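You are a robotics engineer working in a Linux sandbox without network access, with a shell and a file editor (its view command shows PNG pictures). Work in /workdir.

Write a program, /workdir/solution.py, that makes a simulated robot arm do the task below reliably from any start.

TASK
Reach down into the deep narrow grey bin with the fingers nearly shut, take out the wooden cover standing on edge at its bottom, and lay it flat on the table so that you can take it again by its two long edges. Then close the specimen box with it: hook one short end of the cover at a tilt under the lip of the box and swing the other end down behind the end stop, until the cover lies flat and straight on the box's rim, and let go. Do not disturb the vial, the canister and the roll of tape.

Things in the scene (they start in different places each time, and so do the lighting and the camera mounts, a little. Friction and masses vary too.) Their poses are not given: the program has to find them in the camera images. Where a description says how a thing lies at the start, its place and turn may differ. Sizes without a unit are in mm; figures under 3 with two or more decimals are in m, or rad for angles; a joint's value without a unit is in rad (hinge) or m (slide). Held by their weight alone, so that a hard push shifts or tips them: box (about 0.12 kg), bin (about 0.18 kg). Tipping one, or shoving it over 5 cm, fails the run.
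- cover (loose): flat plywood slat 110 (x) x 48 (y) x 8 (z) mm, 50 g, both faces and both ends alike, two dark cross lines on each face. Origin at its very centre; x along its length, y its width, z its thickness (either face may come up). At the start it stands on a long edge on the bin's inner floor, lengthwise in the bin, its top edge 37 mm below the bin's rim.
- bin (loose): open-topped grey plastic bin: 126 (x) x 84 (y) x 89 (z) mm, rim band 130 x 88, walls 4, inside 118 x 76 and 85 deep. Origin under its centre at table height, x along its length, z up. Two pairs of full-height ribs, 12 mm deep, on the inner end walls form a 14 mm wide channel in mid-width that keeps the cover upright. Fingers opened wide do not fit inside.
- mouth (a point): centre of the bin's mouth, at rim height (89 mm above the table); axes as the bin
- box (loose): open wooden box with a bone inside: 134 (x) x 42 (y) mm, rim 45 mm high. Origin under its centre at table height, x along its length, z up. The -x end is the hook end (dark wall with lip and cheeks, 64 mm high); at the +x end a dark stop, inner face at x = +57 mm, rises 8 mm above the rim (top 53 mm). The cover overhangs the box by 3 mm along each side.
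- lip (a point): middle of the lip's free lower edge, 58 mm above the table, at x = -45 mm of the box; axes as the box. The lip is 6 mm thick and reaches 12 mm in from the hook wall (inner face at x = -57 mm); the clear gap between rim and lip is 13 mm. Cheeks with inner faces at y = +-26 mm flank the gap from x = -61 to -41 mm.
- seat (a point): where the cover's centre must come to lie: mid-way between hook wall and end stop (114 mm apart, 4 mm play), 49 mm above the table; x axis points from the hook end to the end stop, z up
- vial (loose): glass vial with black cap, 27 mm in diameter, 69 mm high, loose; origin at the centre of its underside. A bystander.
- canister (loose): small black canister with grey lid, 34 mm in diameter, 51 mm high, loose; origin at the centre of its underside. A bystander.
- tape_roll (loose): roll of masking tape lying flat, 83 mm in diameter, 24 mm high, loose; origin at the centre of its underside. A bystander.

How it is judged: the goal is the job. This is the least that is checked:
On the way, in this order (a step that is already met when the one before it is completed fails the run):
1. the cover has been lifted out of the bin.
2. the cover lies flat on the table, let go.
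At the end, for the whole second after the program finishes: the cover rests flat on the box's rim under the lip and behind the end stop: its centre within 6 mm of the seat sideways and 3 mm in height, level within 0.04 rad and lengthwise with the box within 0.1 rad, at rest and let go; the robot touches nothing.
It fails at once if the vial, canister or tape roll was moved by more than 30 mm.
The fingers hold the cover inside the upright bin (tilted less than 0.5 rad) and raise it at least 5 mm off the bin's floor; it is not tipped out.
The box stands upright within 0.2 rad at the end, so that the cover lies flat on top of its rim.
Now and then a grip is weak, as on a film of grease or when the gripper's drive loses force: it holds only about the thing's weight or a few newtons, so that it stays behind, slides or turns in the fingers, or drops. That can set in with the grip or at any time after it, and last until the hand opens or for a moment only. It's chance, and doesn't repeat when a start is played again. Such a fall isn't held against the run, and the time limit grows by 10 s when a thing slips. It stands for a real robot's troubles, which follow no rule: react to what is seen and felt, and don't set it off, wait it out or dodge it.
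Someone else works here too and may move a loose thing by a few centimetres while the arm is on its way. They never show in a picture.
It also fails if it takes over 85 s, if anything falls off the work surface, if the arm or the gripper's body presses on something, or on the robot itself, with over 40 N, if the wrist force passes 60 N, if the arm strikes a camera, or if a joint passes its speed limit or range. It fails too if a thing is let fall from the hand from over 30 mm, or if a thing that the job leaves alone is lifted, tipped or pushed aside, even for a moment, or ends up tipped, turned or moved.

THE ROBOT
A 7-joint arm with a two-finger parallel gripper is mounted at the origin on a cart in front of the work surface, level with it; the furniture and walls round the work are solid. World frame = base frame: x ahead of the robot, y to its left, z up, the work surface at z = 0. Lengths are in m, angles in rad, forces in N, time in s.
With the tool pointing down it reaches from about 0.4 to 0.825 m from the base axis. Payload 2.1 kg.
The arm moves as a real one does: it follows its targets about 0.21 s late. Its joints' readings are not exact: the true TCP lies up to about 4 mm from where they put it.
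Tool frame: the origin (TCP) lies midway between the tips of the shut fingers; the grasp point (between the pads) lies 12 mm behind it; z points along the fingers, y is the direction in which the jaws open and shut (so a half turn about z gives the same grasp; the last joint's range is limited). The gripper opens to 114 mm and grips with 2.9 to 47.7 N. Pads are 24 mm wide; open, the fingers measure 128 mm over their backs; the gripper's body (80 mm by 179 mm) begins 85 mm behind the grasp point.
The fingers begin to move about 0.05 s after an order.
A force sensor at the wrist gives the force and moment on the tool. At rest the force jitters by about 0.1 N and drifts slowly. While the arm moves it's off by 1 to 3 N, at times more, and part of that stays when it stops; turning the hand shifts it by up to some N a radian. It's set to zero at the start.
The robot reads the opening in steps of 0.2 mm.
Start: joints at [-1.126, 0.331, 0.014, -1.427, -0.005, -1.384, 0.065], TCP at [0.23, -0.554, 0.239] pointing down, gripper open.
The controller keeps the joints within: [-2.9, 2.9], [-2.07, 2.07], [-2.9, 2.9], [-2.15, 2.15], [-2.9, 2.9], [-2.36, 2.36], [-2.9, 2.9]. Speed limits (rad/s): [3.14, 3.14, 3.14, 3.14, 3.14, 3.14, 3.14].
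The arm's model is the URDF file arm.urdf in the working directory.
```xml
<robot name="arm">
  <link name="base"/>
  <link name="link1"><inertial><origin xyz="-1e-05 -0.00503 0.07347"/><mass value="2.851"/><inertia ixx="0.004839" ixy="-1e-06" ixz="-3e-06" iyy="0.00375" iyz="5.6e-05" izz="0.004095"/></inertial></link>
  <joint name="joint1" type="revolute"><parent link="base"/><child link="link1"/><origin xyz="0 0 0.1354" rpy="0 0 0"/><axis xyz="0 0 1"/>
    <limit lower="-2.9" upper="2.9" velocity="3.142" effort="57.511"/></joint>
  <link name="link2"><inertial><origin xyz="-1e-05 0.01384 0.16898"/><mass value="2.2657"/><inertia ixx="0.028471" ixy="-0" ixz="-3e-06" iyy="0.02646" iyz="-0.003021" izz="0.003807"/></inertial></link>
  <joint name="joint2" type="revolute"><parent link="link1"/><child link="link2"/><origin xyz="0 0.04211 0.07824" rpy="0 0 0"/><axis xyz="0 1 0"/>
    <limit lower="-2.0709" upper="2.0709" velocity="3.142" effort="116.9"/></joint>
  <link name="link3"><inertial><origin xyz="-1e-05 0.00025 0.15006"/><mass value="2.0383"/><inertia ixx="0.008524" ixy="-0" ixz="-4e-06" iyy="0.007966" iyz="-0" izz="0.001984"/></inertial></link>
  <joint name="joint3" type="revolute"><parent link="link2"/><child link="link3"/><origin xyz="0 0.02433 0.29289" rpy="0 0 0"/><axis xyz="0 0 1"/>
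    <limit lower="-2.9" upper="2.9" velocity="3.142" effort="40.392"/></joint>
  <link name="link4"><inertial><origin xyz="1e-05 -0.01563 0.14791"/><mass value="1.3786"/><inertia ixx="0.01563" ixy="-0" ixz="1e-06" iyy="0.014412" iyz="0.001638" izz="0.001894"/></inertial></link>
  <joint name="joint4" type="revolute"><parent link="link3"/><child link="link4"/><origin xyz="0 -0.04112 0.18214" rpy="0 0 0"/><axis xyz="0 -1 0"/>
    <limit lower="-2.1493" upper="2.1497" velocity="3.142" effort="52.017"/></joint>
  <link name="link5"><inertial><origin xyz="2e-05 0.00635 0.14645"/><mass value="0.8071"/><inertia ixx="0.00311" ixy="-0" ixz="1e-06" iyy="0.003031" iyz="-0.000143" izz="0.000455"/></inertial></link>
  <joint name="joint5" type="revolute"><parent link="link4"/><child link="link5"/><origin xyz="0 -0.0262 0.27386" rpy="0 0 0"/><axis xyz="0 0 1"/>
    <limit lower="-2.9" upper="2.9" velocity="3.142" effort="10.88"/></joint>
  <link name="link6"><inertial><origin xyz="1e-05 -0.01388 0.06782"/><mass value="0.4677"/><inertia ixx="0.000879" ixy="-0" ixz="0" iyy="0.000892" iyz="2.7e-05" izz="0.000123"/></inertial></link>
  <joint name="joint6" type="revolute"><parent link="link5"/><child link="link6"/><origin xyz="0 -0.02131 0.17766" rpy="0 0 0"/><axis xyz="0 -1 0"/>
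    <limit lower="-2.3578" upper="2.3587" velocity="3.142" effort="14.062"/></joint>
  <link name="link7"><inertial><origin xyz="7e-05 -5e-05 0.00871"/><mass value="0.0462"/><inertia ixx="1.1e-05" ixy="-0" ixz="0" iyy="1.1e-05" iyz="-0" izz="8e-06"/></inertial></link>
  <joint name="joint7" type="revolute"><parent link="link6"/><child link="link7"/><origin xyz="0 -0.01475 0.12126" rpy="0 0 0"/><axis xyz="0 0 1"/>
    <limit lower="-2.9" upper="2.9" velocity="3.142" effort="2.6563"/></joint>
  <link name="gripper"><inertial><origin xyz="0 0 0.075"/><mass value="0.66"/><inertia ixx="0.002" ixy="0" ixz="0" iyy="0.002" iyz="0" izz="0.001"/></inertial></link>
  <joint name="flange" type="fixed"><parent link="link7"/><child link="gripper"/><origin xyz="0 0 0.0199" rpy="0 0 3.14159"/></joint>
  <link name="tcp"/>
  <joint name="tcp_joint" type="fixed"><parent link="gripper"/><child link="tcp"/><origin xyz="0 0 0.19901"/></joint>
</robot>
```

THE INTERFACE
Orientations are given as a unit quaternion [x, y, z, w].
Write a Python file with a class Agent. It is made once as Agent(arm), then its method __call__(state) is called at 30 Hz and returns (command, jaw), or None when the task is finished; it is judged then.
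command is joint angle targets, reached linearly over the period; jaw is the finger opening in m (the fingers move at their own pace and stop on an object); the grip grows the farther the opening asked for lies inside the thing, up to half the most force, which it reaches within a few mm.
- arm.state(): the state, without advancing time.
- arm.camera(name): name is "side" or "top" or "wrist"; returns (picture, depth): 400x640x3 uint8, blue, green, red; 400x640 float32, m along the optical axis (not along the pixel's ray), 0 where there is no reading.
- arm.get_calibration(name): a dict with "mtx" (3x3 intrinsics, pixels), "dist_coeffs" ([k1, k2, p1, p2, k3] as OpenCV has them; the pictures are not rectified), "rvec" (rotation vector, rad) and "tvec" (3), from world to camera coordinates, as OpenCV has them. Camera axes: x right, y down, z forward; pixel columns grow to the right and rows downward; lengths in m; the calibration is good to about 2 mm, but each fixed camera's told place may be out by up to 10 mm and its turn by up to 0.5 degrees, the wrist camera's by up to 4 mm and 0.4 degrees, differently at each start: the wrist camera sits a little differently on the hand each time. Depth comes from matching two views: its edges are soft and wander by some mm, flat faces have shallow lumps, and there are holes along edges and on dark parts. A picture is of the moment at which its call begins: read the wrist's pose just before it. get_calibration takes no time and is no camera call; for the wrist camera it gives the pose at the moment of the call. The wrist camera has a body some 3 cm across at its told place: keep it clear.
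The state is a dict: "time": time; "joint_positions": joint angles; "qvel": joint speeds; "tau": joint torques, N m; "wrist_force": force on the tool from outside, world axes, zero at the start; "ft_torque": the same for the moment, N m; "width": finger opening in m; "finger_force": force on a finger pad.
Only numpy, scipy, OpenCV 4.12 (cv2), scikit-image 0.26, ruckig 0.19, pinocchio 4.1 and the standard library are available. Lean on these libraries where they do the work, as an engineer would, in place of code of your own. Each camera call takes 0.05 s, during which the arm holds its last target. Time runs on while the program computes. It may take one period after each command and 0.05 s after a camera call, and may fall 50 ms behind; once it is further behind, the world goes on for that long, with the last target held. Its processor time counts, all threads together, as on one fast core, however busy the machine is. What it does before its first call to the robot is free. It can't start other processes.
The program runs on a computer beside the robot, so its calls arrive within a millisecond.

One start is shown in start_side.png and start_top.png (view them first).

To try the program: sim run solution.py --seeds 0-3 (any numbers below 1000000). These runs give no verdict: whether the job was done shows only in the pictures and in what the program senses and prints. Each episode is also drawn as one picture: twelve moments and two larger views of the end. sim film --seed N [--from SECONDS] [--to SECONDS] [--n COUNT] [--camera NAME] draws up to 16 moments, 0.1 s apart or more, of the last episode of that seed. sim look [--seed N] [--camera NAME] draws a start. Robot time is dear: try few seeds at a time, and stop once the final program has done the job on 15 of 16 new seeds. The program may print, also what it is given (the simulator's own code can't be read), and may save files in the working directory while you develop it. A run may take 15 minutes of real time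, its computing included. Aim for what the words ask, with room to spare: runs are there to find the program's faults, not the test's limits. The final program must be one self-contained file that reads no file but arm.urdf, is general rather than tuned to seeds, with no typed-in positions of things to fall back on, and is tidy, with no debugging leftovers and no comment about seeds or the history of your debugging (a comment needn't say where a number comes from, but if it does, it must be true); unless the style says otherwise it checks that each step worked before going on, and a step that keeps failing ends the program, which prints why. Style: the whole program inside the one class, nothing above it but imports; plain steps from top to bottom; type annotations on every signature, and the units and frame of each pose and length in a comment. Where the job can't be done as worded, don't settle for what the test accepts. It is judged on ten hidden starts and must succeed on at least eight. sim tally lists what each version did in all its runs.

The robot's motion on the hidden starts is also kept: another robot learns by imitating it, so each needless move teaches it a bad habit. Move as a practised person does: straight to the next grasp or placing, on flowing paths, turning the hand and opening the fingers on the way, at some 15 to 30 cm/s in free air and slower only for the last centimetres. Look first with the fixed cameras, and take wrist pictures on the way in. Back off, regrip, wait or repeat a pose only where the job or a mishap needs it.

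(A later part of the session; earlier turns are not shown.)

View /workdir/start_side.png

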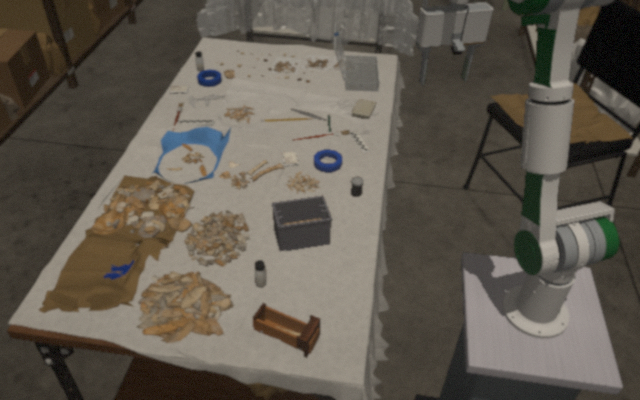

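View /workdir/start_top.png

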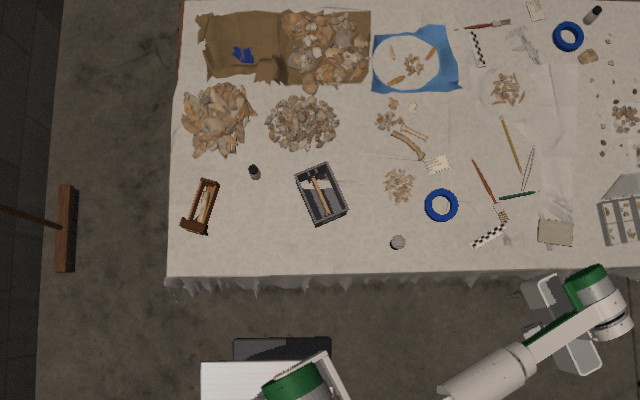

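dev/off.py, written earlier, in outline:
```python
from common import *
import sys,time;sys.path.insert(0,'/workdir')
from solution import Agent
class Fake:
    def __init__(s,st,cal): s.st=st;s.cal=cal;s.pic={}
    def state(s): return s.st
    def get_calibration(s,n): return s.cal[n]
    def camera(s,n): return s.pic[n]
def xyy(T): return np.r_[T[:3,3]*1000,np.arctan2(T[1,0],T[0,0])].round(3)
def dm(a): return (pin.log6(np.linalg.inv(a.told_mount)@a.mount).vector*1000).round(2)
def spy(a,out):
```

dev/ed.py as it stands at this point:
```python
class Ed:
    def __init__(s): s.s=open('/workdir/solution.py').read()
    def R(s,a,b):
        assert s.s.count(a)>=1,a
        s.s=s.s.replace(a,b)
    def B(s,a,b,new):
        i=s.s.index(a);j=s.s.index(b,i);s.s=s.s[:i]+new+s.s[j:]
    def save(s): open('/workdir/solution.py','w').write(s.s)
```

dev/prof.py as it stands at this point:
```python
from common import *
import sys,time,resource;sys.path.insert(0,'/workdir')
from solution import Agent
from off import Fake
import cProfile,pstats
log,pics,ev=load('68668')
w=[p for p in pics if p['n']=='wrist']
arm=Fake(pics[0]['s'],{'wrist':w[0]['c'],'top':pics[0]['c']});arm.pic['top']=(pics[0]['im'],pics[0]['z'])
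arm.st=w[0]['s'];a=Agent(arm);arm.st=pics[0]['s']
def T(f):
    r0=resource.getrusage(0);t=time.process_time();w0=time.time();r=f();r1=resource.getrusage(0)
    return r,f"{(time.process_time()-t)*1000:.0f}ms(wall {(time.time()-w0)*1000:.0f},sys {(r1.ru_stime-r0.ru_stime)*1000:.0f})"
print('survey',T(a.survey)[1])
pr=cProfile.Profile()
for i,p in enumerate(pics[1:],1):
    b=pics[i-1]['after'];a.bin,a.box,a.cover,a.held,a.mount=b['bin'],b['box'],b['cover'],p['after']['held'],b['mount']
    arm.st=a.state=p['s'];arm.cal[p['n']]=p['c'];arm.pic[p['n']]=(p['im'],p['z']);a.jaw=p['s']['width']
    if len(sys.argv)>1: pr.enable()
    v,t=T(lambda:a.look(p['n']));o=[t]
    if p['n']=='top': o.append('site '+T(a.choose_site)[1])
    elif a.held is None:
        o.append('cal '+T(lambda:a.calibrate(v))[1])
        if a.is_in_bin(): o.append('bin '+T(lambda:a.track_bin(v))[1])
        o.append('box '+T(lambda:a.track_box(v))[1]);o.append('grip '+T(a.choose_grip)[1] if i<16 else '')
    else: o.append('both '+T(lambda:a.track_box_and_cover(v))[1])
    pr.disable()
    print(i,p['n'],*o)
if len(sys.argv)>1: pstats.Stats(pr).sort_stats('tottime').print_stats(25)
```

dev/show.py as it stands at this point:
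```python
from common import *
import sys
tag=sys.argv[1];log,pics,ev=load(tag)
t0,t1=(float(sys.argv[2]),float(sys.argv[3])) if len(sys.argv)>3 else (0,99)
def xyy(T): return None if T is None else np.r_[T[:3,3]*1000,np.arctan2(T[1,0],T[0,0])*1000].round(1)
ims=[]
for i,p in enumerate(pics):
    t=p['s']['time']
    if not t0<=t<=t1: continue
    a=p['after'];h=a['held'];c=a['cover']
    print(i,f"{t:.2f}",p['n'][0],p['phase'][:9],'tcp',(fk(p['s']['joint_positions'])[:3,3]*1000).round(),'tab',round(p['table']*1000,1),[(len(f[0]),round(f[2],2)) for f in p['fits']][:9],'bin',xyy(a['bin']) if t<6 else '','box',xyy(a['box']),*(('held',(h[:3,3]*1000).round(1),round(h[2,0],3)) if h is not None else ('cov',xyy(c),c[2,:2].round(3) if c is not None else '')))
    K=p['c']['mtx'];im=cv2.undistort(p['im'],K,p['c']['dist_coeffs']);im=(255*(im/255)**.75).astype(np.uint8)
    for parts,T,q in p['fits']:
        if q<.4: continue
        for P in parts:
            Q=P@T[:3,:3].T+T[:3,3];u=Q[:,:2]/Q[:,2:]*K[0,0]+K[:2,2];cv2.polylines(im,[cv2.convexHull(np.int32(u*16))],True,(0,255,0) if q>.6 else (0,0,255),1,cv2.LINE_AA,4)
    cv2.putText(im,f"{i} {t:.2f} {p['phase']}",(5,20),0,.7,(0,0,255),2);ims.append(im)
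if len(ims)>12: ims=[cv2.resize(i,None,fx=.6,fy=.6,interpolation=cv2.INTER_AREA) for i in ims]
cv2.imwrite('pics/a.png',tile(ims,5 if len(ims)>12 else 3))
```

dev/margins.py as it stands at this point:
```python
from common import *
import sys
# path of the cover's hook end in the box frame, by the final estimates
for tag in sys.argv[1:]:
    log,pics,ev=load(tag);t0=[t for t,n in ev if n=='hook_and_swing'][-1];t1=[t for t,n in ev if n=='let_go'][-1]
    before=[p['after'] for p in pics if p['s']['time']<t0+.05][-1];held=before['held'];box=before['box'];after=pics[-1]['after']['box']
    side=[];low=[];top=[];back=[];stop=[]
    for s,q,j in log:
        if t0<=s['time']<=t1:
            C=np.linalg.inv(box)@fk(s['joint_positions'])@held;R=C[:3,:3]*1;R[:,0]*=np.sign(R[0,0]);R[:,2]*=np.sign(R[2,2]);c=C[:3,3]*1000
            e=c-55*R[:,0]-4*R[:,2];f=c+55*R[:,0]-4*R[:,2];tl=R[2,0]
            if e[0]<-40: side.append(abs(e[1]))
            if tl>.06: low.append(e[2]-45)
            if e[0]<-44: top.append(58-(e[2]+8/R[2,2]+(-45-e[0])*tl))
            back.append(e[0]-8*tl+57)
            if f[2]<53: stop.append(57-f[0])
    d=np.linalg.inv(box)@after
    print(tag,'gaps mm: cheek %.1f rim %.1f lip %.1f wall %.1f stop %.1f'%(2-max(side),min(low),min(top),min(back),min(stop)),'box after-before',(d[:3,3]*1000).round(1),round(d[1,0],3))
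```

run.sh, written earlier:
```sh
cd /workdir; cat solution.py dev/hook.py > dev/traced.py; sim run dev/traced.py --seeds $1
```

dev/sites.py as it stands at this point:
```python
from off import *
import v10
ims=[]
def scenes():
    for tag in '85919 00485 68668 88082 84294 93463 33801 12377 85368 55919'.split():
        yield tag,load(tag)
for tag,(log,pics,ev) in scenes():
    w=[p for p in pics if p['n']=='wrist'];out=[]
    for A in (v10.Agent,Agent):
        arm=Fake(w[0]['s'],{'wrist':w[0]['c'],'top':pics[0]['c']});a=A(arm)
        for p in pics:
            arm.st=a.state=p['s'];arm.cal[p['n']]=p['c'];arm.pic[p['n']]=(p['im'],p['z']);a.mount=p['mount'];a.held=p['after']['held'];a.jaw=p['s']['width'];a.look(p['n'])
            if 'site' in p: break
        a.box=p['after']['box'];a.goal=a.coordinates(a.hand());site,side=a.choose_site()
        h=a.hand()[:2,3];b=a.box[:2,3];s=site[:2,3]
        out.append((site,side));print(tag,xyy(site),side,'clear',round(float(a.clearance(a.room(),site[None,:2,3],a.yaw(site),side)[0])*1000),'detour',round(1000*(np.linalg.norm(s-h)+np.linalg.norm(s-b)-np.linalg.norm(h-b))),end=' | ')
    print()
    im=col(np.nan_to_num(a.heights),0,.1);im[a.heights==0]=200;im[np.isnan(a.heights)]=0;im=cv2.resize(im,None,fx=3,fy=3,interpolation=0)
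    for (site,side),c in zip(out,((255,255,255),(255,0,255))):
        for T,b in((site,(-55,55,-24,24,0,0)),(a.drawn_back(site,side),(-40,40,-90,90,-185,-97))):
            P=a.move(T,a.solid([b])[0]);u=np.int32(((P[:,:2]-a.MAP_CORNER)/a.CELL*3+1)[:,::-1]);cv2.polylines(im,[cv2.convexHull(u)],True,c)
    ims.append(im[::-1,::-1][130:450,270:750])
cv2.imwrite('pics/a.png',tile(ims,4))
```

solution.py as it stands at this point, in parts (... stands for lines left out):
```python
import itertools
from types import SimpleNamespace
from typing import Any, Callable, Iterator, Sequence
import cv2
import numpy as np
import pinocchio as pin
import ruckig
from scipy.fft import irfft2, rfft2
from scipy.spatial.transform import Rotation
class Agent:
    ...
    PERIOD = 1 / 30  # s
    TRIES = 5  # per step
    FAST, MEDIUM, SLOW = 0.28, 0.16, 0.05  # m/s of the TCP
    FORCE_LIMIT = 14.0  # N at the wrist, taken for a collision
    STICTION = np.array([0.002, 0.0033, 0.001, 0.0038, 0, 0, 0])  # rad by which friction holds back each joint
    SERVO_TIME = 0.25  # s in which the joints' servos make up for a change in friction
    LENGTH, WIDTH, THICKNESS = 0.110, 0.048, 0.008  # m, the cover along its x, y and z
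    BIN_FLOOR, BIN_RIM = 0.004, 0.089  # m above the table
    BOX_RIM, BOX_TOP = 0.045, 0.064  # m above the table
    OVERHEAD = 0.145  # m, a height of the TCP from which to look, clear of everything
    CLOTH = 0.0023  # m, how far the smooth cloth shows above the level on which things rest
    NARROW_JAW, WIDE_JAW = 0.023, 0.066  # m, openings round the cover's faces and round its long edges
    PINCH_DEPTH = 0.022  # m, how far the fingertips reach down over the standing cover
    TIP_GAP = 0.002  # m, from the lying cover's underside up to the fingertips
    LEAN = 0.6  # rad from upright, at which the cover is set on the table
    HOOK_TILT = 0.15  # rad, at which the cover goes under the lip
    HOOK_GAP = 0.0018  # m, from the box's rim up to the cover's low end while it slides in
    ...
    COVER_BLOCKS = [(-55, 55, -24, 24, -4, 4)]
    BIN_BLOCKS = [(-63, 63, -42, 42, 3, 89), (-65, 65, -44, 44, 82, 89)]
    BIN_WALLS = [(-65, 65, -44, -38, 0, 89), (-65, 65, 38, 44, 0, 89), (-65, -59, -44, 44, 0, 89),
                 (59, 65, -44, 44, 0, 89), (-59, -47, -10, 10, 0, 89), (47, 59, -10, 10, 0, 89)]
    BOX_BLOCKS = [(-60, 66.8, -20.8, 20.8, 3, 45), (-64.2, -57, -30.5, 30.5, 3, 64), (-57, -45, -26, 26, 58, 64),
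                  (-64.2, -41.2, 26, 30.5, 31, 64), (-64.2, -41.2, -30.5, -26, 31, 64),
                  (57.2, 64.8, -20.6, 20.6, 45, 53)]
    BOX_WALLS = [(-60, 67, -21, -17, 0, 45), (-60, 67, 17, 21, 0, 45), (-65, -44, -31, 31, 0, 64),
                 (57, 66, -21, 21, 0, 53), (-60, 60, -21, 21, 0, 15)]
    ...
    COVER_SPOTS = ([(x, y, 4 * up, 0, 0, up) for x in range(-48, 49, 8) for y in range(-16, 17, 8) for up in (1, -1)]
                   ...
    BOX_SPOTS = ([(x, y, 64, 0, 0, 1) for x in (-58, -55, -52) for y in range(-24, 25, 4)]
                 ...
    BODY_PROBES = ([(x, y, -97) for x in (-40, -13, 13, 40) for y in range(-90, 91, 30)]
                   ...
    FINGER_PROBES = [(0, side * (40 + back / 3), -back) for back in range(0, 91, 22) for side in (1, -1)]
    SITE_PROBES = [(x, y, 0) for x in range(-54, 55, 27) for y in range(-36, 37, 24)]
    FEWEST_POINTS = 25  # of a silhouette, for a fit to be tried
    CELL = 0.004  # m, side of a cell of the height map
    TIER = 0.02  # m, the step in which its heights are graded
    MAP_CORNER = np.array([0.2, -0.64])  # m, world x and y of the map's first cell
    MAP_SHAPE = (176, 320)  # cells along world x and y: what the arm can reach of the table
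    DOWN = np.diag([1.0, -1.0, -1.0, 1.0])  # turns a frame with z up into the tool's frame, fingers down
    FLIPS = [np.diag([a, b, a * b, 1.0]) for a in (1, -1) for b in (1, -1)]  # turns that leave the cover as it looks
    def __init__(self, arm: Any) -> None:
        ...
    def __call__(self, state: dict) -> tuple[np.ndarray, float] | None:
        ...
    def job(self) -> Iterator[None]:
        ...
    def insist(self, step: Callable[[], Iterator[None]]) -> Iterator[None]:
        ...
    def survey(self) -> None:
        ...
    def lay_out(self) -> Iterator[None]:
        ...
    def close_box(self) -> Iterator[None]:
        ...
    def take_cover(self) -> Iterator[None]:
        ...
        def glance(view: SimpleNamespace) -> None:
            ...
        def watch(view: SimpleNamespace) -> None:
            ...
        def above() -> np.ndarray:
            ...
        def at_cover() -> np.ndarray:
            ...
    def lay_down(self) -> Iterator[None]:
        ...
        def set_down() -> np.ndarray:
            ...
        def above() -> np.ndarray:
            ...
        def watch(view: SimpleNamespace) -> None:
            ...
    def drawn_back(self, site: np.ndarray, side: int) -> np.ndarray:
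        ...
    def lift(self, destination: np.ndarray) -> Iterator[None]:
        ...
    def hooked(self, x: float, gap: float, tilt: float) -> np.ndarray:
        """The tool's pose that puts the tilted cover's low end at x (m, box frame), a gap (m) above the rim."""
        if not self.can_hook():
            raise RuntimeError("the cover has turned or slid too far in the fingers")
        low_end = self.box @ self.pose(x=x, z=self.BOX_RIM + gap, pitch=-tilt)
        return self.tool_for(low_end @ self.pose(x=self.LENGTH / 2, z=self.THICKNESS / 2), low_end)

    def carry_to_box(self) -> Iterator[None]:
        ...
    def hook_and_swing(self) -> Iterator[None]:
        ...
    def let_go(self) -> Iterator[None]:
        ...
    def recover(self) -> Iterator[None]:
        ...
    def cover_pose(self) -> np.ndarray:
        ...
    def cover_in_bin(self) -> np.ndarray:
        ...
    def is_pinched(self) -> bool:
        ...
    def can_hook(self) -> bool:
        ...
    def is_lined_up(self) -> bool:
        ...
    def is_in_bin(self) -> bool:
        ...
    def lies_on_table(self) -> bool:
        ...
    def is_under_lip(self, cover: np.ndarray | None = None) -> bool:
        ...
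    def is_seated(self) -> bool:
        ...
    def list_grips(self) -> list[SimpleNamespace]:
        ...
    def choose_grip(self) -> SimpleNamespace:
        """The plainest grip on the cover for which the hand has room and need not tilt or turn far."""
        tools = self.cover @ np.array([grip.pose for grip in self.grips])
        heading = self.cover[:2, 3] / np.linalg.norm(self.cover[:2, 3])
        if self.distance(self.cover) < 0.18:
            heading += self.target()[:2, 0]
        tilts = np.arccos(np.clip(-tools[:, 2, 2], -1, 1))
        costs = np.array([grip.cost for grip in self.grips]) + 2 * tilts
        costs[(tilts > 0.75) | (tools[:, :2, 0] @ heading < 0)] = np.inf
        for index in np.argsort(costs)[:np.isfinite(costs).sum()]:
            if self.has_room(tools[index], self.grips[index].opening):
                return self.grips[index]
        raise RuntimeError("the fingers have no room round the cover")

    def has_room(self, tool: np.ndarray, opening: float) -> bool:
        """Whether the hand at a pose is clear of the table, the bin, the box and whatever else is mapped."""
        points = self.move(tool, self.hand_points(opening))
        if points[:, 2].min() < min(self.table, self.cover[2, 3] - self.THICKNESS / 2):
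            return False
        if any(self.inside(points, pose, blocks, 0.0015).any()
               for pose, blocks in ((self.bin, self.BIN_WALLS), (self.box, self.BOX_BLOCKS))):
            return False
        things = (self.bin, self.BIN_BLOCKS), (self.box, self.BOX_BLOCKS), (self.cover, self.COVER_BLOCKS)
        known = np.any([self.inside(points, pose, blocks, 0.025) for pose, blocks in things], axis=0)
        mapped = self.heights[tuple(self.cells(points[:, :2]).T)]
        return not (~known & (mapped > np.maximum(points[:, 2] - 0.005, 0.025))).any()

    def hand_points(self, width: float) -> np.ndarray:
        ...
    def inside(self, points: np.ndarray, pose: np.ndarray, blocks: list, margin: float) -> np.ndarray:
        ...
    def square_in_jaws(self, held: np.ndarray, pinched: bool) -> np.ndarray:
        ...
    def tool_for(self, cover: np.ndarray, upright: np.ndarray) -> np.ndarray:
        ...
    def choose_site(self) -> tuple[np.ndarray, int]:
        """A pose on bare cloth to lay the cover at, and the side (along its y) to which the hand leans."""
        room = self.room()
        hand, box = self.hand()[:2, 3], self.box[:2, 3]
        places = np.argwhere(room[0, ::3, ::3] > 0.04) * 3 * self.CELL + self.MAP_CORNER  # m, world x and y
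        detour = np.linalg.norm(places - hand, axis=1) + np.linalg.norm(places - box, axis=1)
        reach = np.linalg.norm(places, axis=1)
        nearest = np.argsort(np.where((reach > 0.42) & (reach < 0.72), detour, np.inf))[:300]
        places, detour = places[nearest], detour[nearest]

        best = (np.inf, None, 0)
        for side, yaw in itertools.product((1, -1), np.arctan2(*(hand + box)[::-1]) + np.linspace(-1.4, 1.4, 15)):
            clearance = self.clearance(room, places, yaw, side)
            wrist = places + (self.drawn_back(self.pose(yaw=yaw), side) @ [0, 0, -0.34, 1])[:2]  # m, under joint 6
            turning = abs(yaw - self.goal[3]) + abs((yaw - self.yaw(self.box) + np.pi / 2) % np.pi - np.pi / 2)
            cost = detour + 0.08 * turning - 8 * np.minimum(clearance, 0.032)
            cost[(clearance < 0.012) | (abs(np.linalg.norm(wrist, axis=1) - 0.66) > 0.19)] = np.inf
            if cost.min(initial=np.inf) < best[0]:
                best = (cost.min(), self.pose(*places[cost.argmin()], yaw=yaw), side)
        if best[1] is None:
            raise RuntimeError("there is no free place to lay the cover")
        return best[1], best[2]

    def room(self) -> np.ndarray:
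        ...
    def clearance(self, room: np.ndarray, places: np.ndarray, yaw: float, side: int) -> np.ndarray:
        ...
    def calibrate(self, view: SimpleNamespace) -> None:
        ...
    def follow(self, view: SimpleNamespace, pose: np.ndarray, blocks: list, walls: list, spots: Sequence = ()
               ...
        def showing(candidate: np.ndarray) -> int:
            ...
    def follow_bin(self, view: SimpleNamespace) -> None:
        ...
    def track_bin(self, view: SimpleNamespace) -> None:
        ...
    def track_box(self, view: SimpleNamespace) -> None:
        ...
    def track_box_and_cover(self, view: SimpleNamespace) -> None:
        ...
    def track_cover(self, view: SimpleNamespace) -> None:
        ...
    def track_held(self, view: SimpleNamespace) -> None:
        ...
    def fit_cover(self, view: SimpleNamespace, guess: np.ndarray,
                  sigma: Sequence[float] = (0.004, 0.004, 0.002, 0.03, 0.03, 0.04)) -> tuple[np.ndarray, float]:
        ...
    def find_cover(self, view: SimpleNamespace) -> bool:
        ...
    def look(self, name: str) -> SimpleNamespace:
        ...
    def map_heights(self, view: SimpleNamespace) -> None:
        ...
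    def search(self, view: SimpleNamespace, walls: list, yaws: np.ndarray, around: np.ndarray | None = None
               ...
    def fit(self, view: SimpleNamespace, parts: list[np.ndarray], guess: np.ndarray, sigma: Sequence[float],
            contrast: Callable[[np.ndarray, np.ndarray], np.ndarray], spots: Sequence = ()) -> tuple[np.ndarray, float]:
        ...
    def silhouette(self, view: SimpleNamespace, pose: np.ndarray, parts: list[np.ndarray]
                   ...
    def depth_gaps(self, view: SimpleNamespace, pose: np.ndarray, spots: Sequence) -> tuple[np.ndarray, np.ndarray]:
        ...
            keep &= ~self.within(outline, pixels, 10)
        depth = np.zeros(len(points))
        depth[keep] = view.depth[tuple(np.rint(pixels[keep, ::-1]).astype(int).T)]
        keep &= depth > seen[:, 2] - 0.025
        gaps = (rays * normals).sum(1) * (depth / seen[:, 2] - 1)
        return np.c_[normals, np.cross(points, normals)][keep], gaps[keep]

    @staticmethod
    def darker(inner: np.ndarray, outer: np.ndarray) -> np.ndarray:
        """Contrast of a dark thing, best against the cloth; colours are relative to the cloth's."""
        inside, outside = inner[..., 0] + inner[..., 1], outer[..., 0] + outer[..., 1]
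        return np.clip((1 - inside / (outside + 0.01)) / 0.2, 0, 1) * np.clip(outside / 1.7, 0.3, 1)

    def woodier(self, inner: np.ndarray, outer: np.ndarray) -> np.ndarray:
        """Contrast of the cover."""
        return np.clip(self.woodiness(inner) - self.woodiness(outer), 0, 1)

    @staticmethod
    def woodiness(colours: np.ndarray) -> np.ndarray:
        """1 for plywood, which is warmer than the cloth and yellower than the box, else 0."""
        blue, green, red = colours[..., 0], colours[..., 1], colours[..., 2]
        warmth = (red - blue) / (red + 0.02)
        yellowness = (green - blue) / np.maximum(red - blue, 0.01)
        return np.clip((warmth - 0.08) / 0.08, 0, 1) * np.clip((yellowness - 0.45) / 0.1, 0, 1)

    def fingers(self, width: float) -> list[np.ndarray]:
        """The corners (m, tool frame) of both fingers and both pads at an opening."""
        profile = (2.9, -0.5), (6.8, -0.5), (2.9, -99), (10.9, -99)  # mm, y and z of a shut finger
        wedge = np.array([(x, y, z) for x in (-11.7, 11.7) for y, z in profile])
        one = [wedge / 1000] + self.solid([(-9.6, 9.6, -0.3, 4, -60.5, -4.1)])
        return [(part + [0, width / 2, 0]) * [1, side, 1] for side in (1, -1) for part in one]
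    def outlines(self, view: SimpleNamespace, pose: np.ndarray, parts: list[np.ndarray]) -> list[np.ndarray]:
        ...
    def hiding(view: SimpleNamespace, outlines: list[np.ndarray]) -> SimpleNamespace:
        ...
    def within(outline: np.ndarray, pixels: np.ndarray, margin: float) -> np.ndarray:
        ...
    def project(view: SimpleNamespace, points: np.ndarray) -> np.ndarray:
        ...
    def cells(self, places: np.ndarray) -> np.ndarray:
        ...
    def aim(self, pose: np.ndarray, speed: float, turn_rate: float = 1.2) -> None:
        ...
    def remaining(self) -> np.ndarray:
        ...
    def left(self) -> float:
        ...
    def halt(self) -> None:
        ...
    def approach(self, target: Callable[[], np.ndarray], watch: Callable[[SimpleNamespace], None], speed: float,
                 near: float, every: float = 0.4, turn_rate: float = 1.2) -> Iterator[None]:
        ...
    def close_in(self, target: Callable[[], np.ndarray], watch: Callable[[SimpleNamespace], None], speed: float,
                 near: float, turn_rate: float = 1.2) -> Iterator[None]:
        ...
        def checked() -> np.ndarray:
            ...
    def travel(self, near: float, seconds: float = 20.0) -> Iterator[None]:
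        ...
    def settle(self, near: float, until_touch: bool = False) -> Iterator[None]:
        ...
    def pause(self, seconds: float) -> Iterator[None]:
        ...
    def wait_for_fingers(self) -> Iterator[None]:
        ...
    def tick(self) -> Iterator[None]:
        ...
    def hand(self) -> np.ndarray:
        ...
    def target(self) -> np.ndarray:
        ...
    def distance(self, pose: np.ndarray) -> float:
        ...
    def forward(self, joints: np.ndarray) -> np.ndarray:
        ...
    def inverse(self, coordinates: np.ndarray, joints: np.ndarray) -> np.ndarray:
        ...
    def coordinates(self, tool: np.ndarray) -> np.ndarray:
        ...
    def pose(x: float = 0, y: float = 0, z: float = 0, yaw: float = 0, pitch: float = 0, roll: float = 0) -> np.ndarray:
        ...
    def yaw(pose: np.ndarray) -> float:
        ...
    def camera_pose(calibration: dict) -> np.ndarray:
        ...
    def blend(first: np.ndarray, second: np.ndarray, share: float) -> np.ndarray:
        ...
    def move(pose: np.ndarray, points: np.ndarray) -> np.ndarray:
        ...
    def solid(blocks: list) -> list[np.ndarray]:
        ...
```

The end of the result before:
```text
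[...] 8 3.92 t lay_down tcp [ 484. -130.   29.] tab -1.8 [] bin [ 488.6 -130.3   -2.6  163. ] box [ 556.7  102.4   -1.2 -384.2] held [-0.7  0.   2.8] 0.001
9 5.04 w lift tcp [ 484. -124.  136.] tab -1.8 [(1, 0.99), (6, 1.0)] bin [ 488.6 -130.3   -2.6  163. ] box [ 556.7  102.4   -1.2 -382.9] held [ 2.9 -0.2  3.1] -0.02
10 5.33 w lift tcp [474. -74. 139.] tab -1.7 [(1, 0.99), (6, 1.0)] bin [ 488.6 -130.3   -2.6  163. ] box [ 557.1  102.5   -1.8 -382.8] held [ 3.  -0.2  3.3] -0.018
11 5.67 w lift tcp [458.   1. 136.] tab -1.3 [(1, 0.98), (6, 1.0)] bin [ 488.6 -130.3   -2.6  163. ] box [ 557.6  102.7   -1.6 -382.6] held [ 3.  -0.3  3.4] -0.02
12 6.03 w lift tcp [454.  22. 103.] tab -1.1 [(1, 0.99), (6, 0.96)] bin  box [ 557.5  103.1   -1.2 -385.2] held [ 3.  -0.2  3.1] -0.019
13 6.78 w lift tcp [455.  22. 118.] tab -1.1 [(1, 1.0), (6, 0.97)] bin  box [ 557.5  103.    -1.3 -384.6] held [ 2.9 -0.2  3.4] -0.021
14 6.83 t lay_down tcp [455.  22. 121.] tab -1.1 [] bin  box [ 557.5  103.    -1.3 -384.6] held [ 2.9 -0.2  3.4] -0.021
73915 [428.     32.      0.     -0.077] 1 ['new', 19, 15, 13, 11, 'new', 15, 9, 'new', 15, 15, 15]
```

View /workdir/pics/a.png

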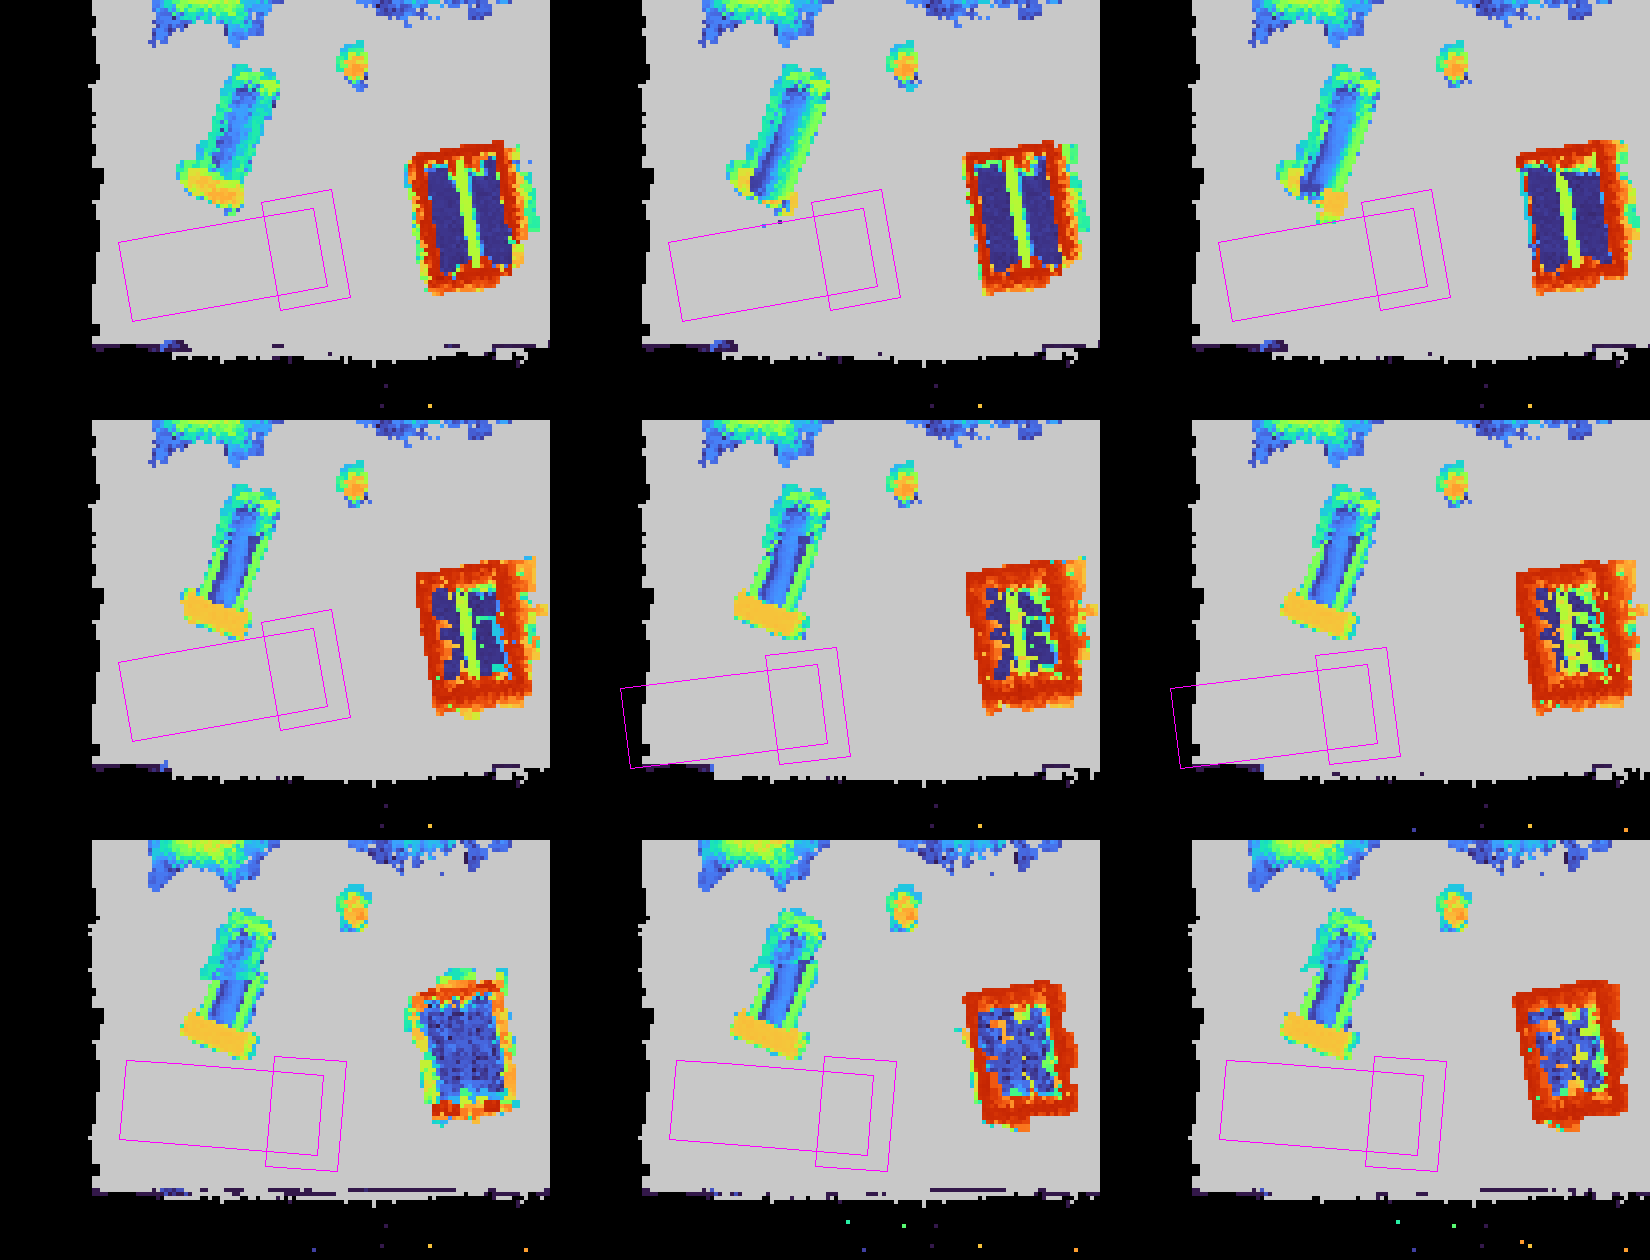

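```bash
cd /workdir && cat > dev/reach.py <<'E'
from off import *
log,pics,ev=load('00485');w=[p for p in pics if p['n']=='wrist']
a=Agent(Fake(log[0][0],{'wrist':w[0]['c']}));r=np.random.default_rng(1)
a.model.lowerPositionLimit[3]=-3;q=a.joints.copy();c0=a.coordinates(a.forward(q));c=np.array([.52,0,.1,0,0,0])
for s in np.linspace(0,1,100): q=a.inverse(c0+(c-c0)*s,q)
q0,c0=q,c;R=[]
for k in range(1500):
    c=np.array([r.uniform(.36,.62),r.uniform(-.2,.2),r.uniform(0,.06),r.uniform(-1.4,1.4),r.uniform(-.6,.6)*(k%3==1),r.uniform(-.6,.6)*(k%3==2)]);q=q0
    for s in np.r_[np.linspace(0,1,30),np.ones(5)]: q=a.inverse(c0+(c-c0)*s,q)
    T=a.pose(*c)@a.DOWN;W=(T@[0,0,-.34,1])[:3];d=np.linalg.norm(W-[0,0,.2136]);rad=W[:2]/np.linalg.norm(W[:2])
    R.append((d,q[3],np.cross(np.r_[rad,0],T[:3,2])[2],abs(a.coordinates(a.forward(q))-c).max()))
R=np.array(R);R=R[R[:,3]<1e-3];print(len(R))
for lo,hi in((-.7,-.4),(-.4,-.2),(-.2,-.05),(-.05,.05),(.05,.2),(.2,.4),(.4,.7)):
    S=R[(R[:,2]>lo)&(R[:,2]<=hi)];print(lo,hi,'largest d past the limit %.4f'%S[S[:,1]<-2.119,0].max(initial=0),'smallest d inside %.4f'%S[S[:,1]>=-2.119,0].min())
E
OPENBLAS_NUM_THREADS=1 python3 dev/reach.py
```

```text
1495
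-0.7 -0.4 largest d past the limit 0.4687 smallest d inside 0.4736
-0.4 -0.2 largest d past the limit 0.4653 smallest d inside 0.4674
-0.2 -0.05 largest d past the limit 0.4690 smallest d inside 0.4597
-0.05 0.05 largest d past the limit 0.4573 smallest d inside 0.4547
0.05 0.2 largest d past the limit 0.4507 smallest d inside 0.4530
0.2 0.4 largest d past the limit 0.4390 smallest d inside 0.4416
0.4 0.7 largest d past the limit 0.4331 smallest d inside 0.4383
```

```bash
cd /workdir && cp solution.py dev/v10.py && python3 - <<'E'
import sys;sys.path.insert(0,'dev')
from ed import Ed
e=Ed()
e.R('''        low_end = self.box @ self.pose(x=x, z=self.BOX_RIM + gap, pitch=-tilt)
        return self.tool_for(low_end @ self.pose(x=self.LENGTH / 2, z=self.THICKNESS / 2), low_end)
''','''        for share in (1.0, 0.9, 0.8, 0.7, 0.6):  # of the tilt, as much as the arm's reach allows
            low_end = self.box @ self.pose(x=x, z=self.BOX_RIM + gap, pitch=-share * tilt)
            tool = self.tool_for(low_end @ self.pose(x=self.LENGTH / 2, z=self.THICKNESS / 2), low_end)
            if self.reaches(tool):
                break
        return tool
''')
e.R("for which the hand has room and need not tilt or turn far.","that is within reach, has room, and needs little tilt or turn.")
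e.R("(tools[:, :2, 0] @ heading < 0)] = np.inf","(tools[:, :2, 0] @ heading < 0) | ~self.reaches(tools)] = np.inf")
e.R('"the fingers have no room round the cover"','"the hand has no room or no reach to grip the cover"')
e.R('''    def has_room(self''','''    @staticmethod
    def reaches(tools: np.ndarray) -> np.ndarray:
        """Whether the elbow can bend or stretch far enough for a tool's pose, or for each of several."""
        x, y, z, _ = (tools @ [0, 0, -0.34, 1]).T  # m, world frame, the middle of the wrist
        span = np.sqrt(x ** 2 + y ** 2 + (z - 0.214) ** 2)  # m from the shoulder
        sideways = abs(x * tools[..., 1, 2] - y * tools[..., 0, 2]) / np.hypot(x, y)  # sine of the tool's lean
        return (span > 0.459 + 0.04 * sideways) & (span < 0.88)

    def has_room(self''')
e.R("np.argwhere(room[0, ::3, ::3] > 0.04) * 3 * self.CELL","np.argwhere(room[0, ::4, ::4] > 0.04) * 4 * self.CELL")
e.R("        reach = np.linalg.norm(places, axis=1)\n        nearest = np.argsort(np.where((reach > 0.42) & (reach < 0.72), detour, np.inf))[:300]\n",
    "        radius = np.linalg.norm(places, axis=1)  # m from the base axis\n        detour[(radius < 0.455) | (radius > 0.72)] = np.inf\n        nearest = np.argsort(detour)[:400]\n")
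e.save()
E
sed -i "s/for tag in '85919 /for tag in '73915 85919 /" dev/sites.py; OPENBLAS_NUM_THREADS=1 python3 dev/sites.py;  OPENBLAS_NUM_THREADS=1 python3 dev/prof.py | grep site
```

View /workdir/pics/a.png

```text
73915 [452.     32.      0.      0.173] 1 clear 19 detour 48 | 73915 [456.     32.      0.      0.173] 1 clear 19 detour 44 | 
85919 [524.     68.      0.      0.007] -1 clear 25 detour 4 | 85919 [456.     80.      0.      0.007] -1 clear 27 detour 53 | 
00485 [476.    -52.      0.      1.096] -1 clear 30 detour 9 | 00485 [456.    -48.      0.      1.096] -1 clear 30 detour 21 | 
68668 [452.     32.      0.      0.618] -1 clear 34 detour 28 | 68668 [456.     32.      0.      0.618] -1 clear 31 detour 25 | 
88082 [500.    -28.      0.     -0.235] 1 clear 25 detour 3 | 88082 [504.     48.      0.     -0.035] -1 clear 23 detour 2 | 
84294 [ 476.    -112.       0.      -0.251] 1 clear 46 detour 0 | 84294 [504.      0.      0.     -0.251] -1 clear 42 detour 0 | 
93463 [524.     32.      0.     -0.271] -1 clear 23 detour 1 | 93463 [520.     32.      0.     -0.271] -1 clear 22 detour 2 | 
33801 [452.     32.      0.      0.118] -1 clear 34 detour 51 | 33801 [456.     32.      0.      0.118] -1 clear 33 detour 47 | 
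12377 [512.     20.      0.      0.642] -1 clear 32 detour 3 | 12377 [520.      0.      0.      0.642] -1 clear 32 detour 6 | 
85368 [500.     32.      0.     -0.269] -1 clear 27 detour 0 | 85368 [504.     32.      0.     -0.269] -1 clear 28 detour 1 | 
55919 [ 500.    -232.       0.      -0.012] -1 clear 23 detour 196 | 55919 [ 632.    -208.       0.      -0.612] -1 clear 33 detour 254 | 
9 top 13ms(wall 13,sys 0) site 37ms(wall 37,sys 0)
```

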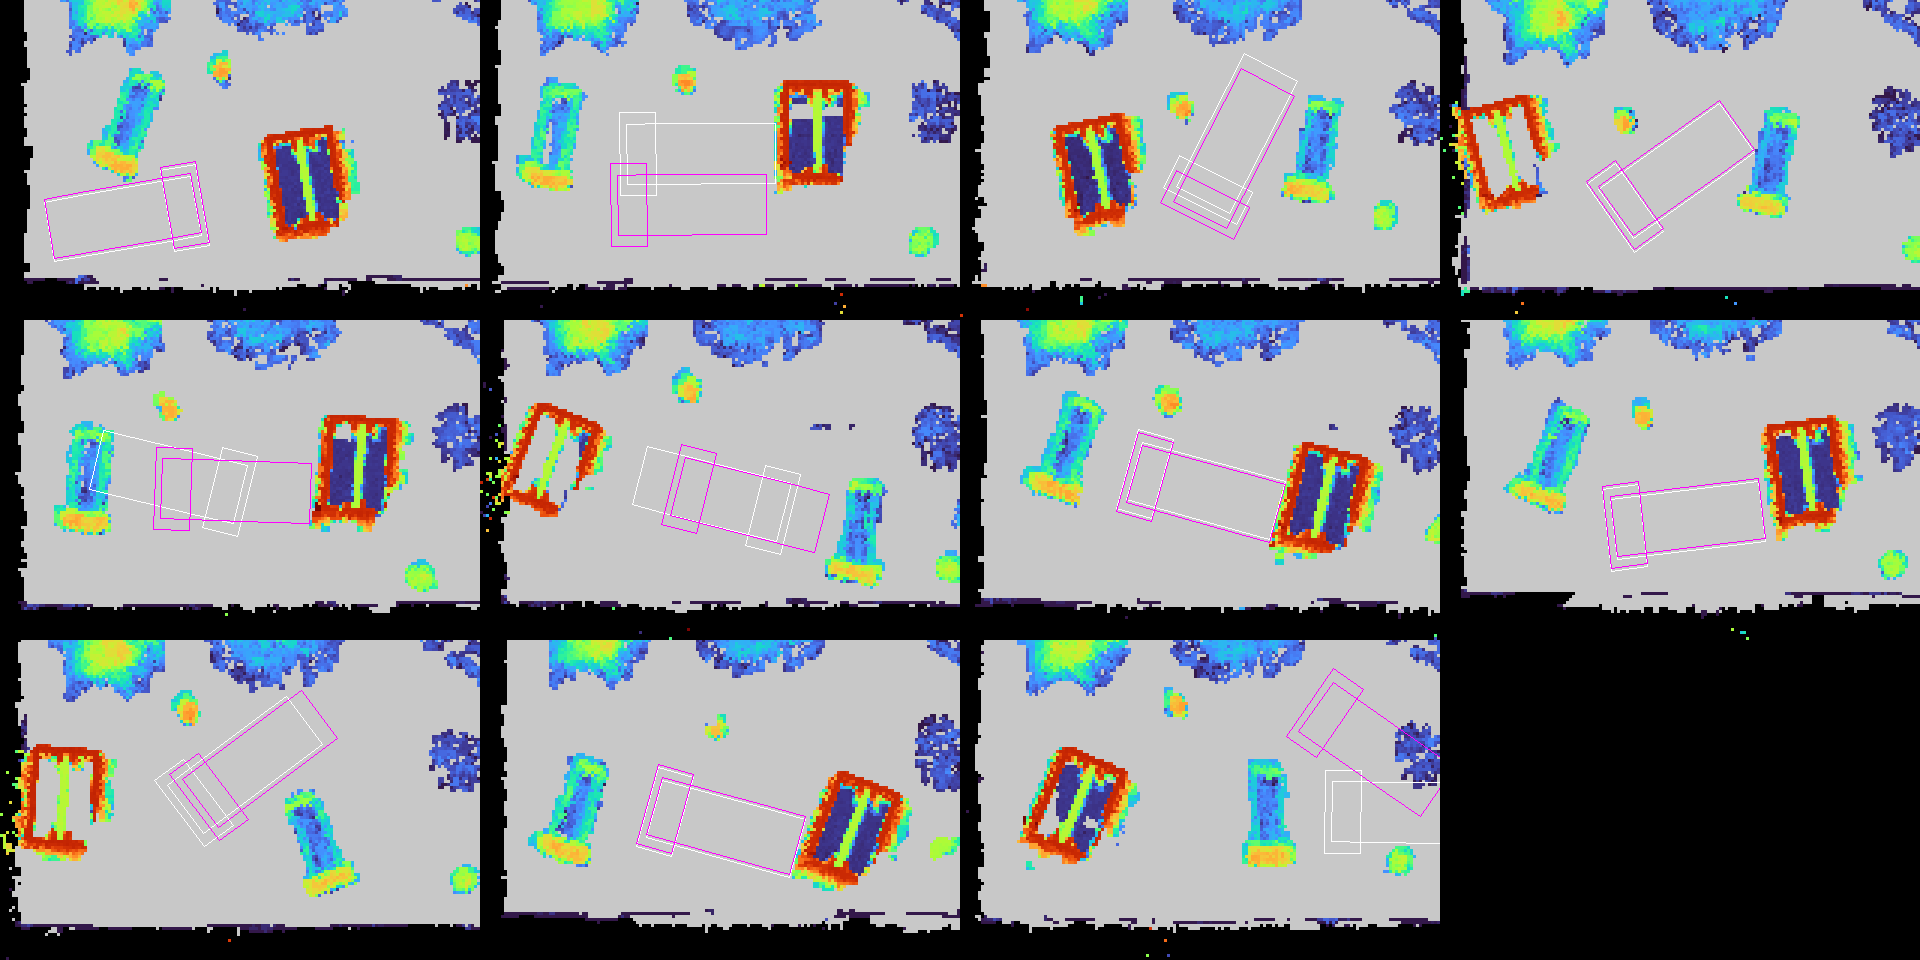

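```bash
cd /workdir && cat > dev/alt.py <<'E'
from off import *
log,pics,ev=load('73915');w=[p for p in pics if p['n']=='wrist']
arm=Fake(w[0]['s'],{'wrist':w[0]['c'],'top':pics[0]['c']});a=Agent(arm)
for i,p in enumerate(pics[:16]):
    arm.st=a.state=p['s'];arm.cal[p['n']]=p['c'];arm.pic[p['n']]=(p['im'],p['z']);a.mount=p['mount'];a.held=p['after']['held'];a.jaw=p['s']['width'];a.look(p['n'])
    if i>=8:
        a.box=p['after']['box'];a.goal=a.coordinates(a.hand());n=[];f=Agent.clearance
        a.clearance=lambda *x:(lambda r:(n.append((r>.02).sum()),r)[1])(f(a,*x))
        site,side=a.choose_site();print(i,xyy(site),side,sum(n),a.clearance(a.room(),site[None,:2,3],a.yaw(site),side))
E
python3 dev/alt.py; python3 -m pyflakes solution.py; awk '{ if (length($0)>120) print FNR": "$0 }' solution.py; bash dev/run.sh 408
```

```text
8 [456.     32.      0.      0.173] 1 262 [0.0191]
9 [456.     32.      0.      0.179] 1 261 [0.0153]
10 [456.      0.      0.      1.428] -1 272 [0.0224]
11 [456.     16.      0.      1.301] -1 245 [0.0208]
12 [456.     16.      0.      1.323] -1 200 [0.0191]
13 [456.     16.      0.      1.323] -1 214 [0.0191]
14 [456.     16.      0.      1.323] -1 238 [0.0148]
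15 [456.     16.      0.      1.323] -1 152 [0.0148]
seed 408: ran (15.76 s, 0.06 s of it while the program computed)
  peaks (forces smoothed over 0.04 s; joint_speed as a share of its limit): {'wrist_N': 2.6, 'joint_speed': 0.54}; upsets: ['box was moved 26 mm at 2.5 s']
  printed:
    The box is closed.
    73915 0.0:take_cover 3.9:lay_down 3.9:lift 8.5:take_cover 9.6:carry_to_box 9.6:lift 11.6:hook_and_swing 13.5:let_go
    seat mm [-0.6  0.9 -0.1] tilt [ 0.    -0.004] yaw 0.001 mount [ 3.1 -1.7 -0.6  0.3  1.1  0. ]
seed 408 drawn, picture: /workdir/pics/film_101_408.png
1 run
```

```bash
cd /workdir && cp solution.py dev/v10.py && python3 - <<'E'
import sys;sys.path.insert(0,'dev')
from ed import Ed
e=Ed()
e.R("cost = detour + 0.08 * turning - 8 * np.minimum(clearance, 0.032)","cost = detour + 0.08 * turning + 1000 * np.maximum(0.032 - clearance, 0) ** 2")
e.save()
E
OPENBLAS_NUM_THREADS=1 python3 dev/sites.py; python3 dev/alt.py
python3 - <<'E'
s=open('/workdir/solution.py').read()
s=s.replace("(radius < 0.455) | (radius > 0.72)","(radius < 0.415) | (radius > 0.43)").replace("for share in (1.0, 0.9, 0.8, 0.7, 0.6):","for share in ((1.0,) if x > -0.04 else (0.6,)):").replace("np.linspace(-1.4, 1.4, 15)","np.linspace(-0.2, 0.2, 3)").replace("- 0.66) > 0.19","- 0.66) > 0.2")
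open('/workdir/dev/forced.py','w').write(s+open('/workdir/dev/hook.py').read())
E
sim run dev/forced.py --seeds 408; python3 dev/show.py 73915 7 20 | cut -c1-200; python3 dev/margins.py 73915
```

```text
73915 [456.     32.      0.      0.174] 1 clear 15 detour 46 | 73915 [456.     16.      0.      1.374] -1 clear 25 detour 40 | 
85919 [456.     80.      0.      0.007] -1 clear 27 detour 53 | 85919 [456.     80.      0.      0.007] -1 clear 27 detour 53 | 
00485 [456.    -48.      0.      1.096] -1 clear 30 detour 21 | 00485 [456.    -48.      0.      1.096] -1 clear 30 detour 21 | 
68668 [456.     32.      0.      0.618] -1 clear 31 detour 25 | 68668 [456.     32.      0.      0.618] -1 clear 31 detour 25 | 
88082 [504.     48.      0.     -0.035] -1 clear 23 detour 2 | 88082 [504.     48.      0.      0.365] -1 clear 30 detour 2 | 
84294 [504.      0.      0.     -0.251] -1 clear 42 detour 0 | 84294 [504.      0.      0.     -0.251] -1 clear 42 detour 0 | 
93463 [520.     32.      0.     -0.271] -1 clear 22 detour 2 | 93463 [520.     32.      0.     -0.271] -1 clear 22 detour 2 | 
33801 [456.     32.      0.      0.118] -1 clear 33 detour 47 | 33801 [456.     32.      0.      0.118] -1 clear 33 detour 47 | 
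12377 [520.      0.      0.      0.642] -1 clear 32 detour 6 | 12377 [520.      0.      0.      0.642] -1 clear 32 detour 6 | 
85368 [504.     32.      0.     -0.269] -1 clear 28 detour 1 | 85368 [504.     32.      0.     -0.269] -1 clear 28 detour 1 | 
55919 [ 632.    -208.       0.      -0.612] -1 clear 33 detour 254 | 55919 [ 616.    -208.       0.       0.188] -1 clear 27 detour 234 | 
8 [456.     16.      0.      1.374] -1 244 [0.0246]
9 [456.     16.      0.      1.379] -1 248 [0.0229]
10 [456.      0.      0.      1.428] -1 258 [0.0224]
11 [456.     16.      0.      1.302] -1 191 [0.0208]
12 [456.     16.      0.      1.322] -1 151 [0.0224]
13 [ 648.    -224.       0.      -0.473] -1 123 [0.0241]
14 [ 648.    -224.       0.      -0.466] -1 129 [0.0241]
15 [ 648.    -224.       0.      -0.468] -1 125 [0.0241]
seed 408: ran (14.87 s, 0.08 s of it while the program computed)
  peaks (forces smoothed over 0.04 s; joint_speed as a share of its limit): {'wrist_N': 2.41, 'joint_speed': 0.62}; upsets: ['box was moved 26 mm at 2.5 s']
  printed:
    10.0 s, close_box: there is no free place to lay the cover
    11.6 s, close_box: there is no free place to lay the cover
    12.4 s, close_box: there is no free place to lay the cover
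    12.9 s, close_box: there is no free place to lay the cover
    13.5 s, close_box: there is no free place to lay the cover
    Giving up: close_box failed 5 times, last because there is no free place to lay the cover.
    73915 0.0:take_cover 3.9:lay_down 3.9:lift 8.5:take_cover 10.0:lay_down 10.0:recover 10.3:lift 11.6:lay_down 11.6:recover 11.9:lift 12.4:lay_down 12.4:recover 12.7:lift 12.9:lay_down 12.9:recover 13.2:lift 13.5:lay_down
    seat mm [ -96.3 -115.   -44.1] tilt [0. 0.] yaw 0.336 mount [ 3.1 -1.7 -0.6  0.3  1.2  0. ]
seed 408 drawn, picture: /workdir/pics/film_102_408.png
1 run
13 8.50 w lift tcp [424.  29.  38.] tab -1.6 [(4, 0.94), (1, 1.0), (6, 1.0)] bin  box [ 557.   102.6   -1.8 -383.9] cov [424.5  32.2   2.7 -41.4] [-0.  0.]
14 8.88 w take_cove tcp [426.  33.  38.] tab -1.9 [(4, 0.94), (1, 1.0), (6, 1.0)] bin  box [ 556.9  102.6   -1.9 -384.2] cov [424.3  32.2   2.2 -41.9] [-0.  0.]
15 9.23 w take_cove tcp [450.  31.  31.] tab -1.7 [(4, 0.96), (1, 1.0), (6, 1.0)] bin  box [ 556.9  102.6   -2.  -383.9] cov [424.5  32.2   2.4 -41. ] [-0.  0.]
16 10.02 t lay_down tcp [454.  31.   1.] tab -1.7 [] bin  box [ 556.9  102.6   -2.  -383.9] held [-29.9   0.   -1. ] -0.0
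17 11.57 w lift tcp [425. -43.  93.] tab -2.1 [(1, 1.0), (6, 1.0)] bin  box [ 556.8  102.8   -2.4 -383.4] held [-31.2  -0.1  -0.8] -0.003
18 11.62 t lay_down tcp [422. -44.  93.] tab -2.1 [] bin  box [ 556.8  102.8   -2.4 -383.4] held [-31.2  -0.1  -0.8] -0.003
19 12.40 w lift tcp [426. -42. 112.] tab -2.1 [(1, 1.0), (6, 1.0)] bin  box [ 556.8  102.8   -2.5 -383.6] held [-31.2  -0.2  -0.9] -0.001
20 12.45 t lay_down tcp [426. -42. 114.] tab -2.1 [] bin  box [ 556.8  102.8   -2.5 -383.6] held [-31.2  -0.2  -0.9] -0.001
21 12.93 w lift tcp [426. -42. 117.] tab -2.1 [(1, 1.0), (6, 1.0)] bin  box [ 556.9  102.8   -2.6 -383.8] held [-31.3  -0.2  -0.8] 0.001
22 12.98 t lay_down tcp [426. -42. 118.] tab -2.1 [] bin  box [ 556.9  102.8   -2.6 -383.8] held [-31.3  -0.2  -0.8] 0.001
23 13.47 w lift tcp [426. -42. 118.] tab -2.3 [(1, 1.0), (6, 1.0)] bin  box [ 556.8  102.8   -2.5 -383.4] held [-31.3  -0.2  -0.9] 0.003
24 13.52 t lay_down tcp [426. -42. 118.] tab -2.3 [] bin  box [ 556.8  102.8   -2.5 -383.4] held [-31.3  -0.2  -0.9] 0.003
Traceback (most recent call last):
  File "/workdir/dev/margins.py", line 5, in <module>
    log,pics,ev=load(tag);t0=[t for t,n in ev if n=='hook_and_swing'][-1];t1=[t for t,n in ev if n=='let_go'][-1]
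                             ~~~~~~~~~~~~~~~~~~~~~~~~~~~~~~~~~~~~~~~~^^^^
IndexError: list index out of range
```

```bash
cd /workdir && python3 - <<'E'
s=open('/workdir/solution.py').read()
s=s.replace("(radius < 0.455) | (radius > 0.72)","(radius < 0.415) | (radius > 0.43) if self.is_pinched() else (radius < 0.455) | (radius > 0.72)").replace("for share in (1.0, 0.9, 0.8, 0.7, 0.6):","for share in ((1.0,) if x > -0.04 else (0.6,)):").replace("np.linspace(-1.4, 1.4, 15)","(np.linspace(-0.2, 0.2, 3) if self.is_pinched() else np.linspace(-1.4, 1.4, 15))").replace("- 0.66) > 0.19","- 0.66) > 0.2")
open('/workdir/dev/forced.py','w').write(s+open('/workdir/dev/hook.py').read())
E
sim run dev/forced.py --seeds 408; python3 dev/margins.py 73915; sim tally | tail -2
```

```text
seed 408: ran (26.55 s, 0.15 s of it while the program computed)
  peaks (forces smoothed over 0.04 s; joint_speed as a share of its limit): {'wrist_N': 2.81, 'joint_speed': 0.62}; upsets: ['box was moved 26 mm at 2.5 s']
  printed:
    13.0 s, close_box: things have shifted at close quarters
    14.6 s, close_box: things have shifted at close quarters
    The box is closed.
    73915 0.0:take_cover 4.1:lay_down 4.1:lift 8.7:take_cover 10.2:lay_down 10.2:lift 13.0:recover 13.2:lift 13.8:lay_down 13.8:lift 14.6:recover 14.8:lift 15.5:lay_down 15.5:lift 17.8:take_cover 19.0:carry_to_box 19.0:lift 22.3:hook_and_swing 24.2:let_go
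    seat mm [ 0.5  0.7 -0. ] tilt [-0.001 -0.   ] yaw 0.006 mount [ 3.1 -1.8 -0.5  0.4  1.1  0.1]
seed 408 drawn, picture: /workdir/pics/film_103_408.png
1 run
73915 gaps mm: cheek 0.5 rim 1.6 lip 2.2 wall 1.5 stop 0.0 box after-before [ 0.4 -0.  -0.1] -0.001
version 21, dev/forced.py: 1 runs, on seeds 408; peak wrist force 3 N, highest fall 1 mm, largest shift of a thing to be left alone 0 mm
The program as it stands hasn't run.
```

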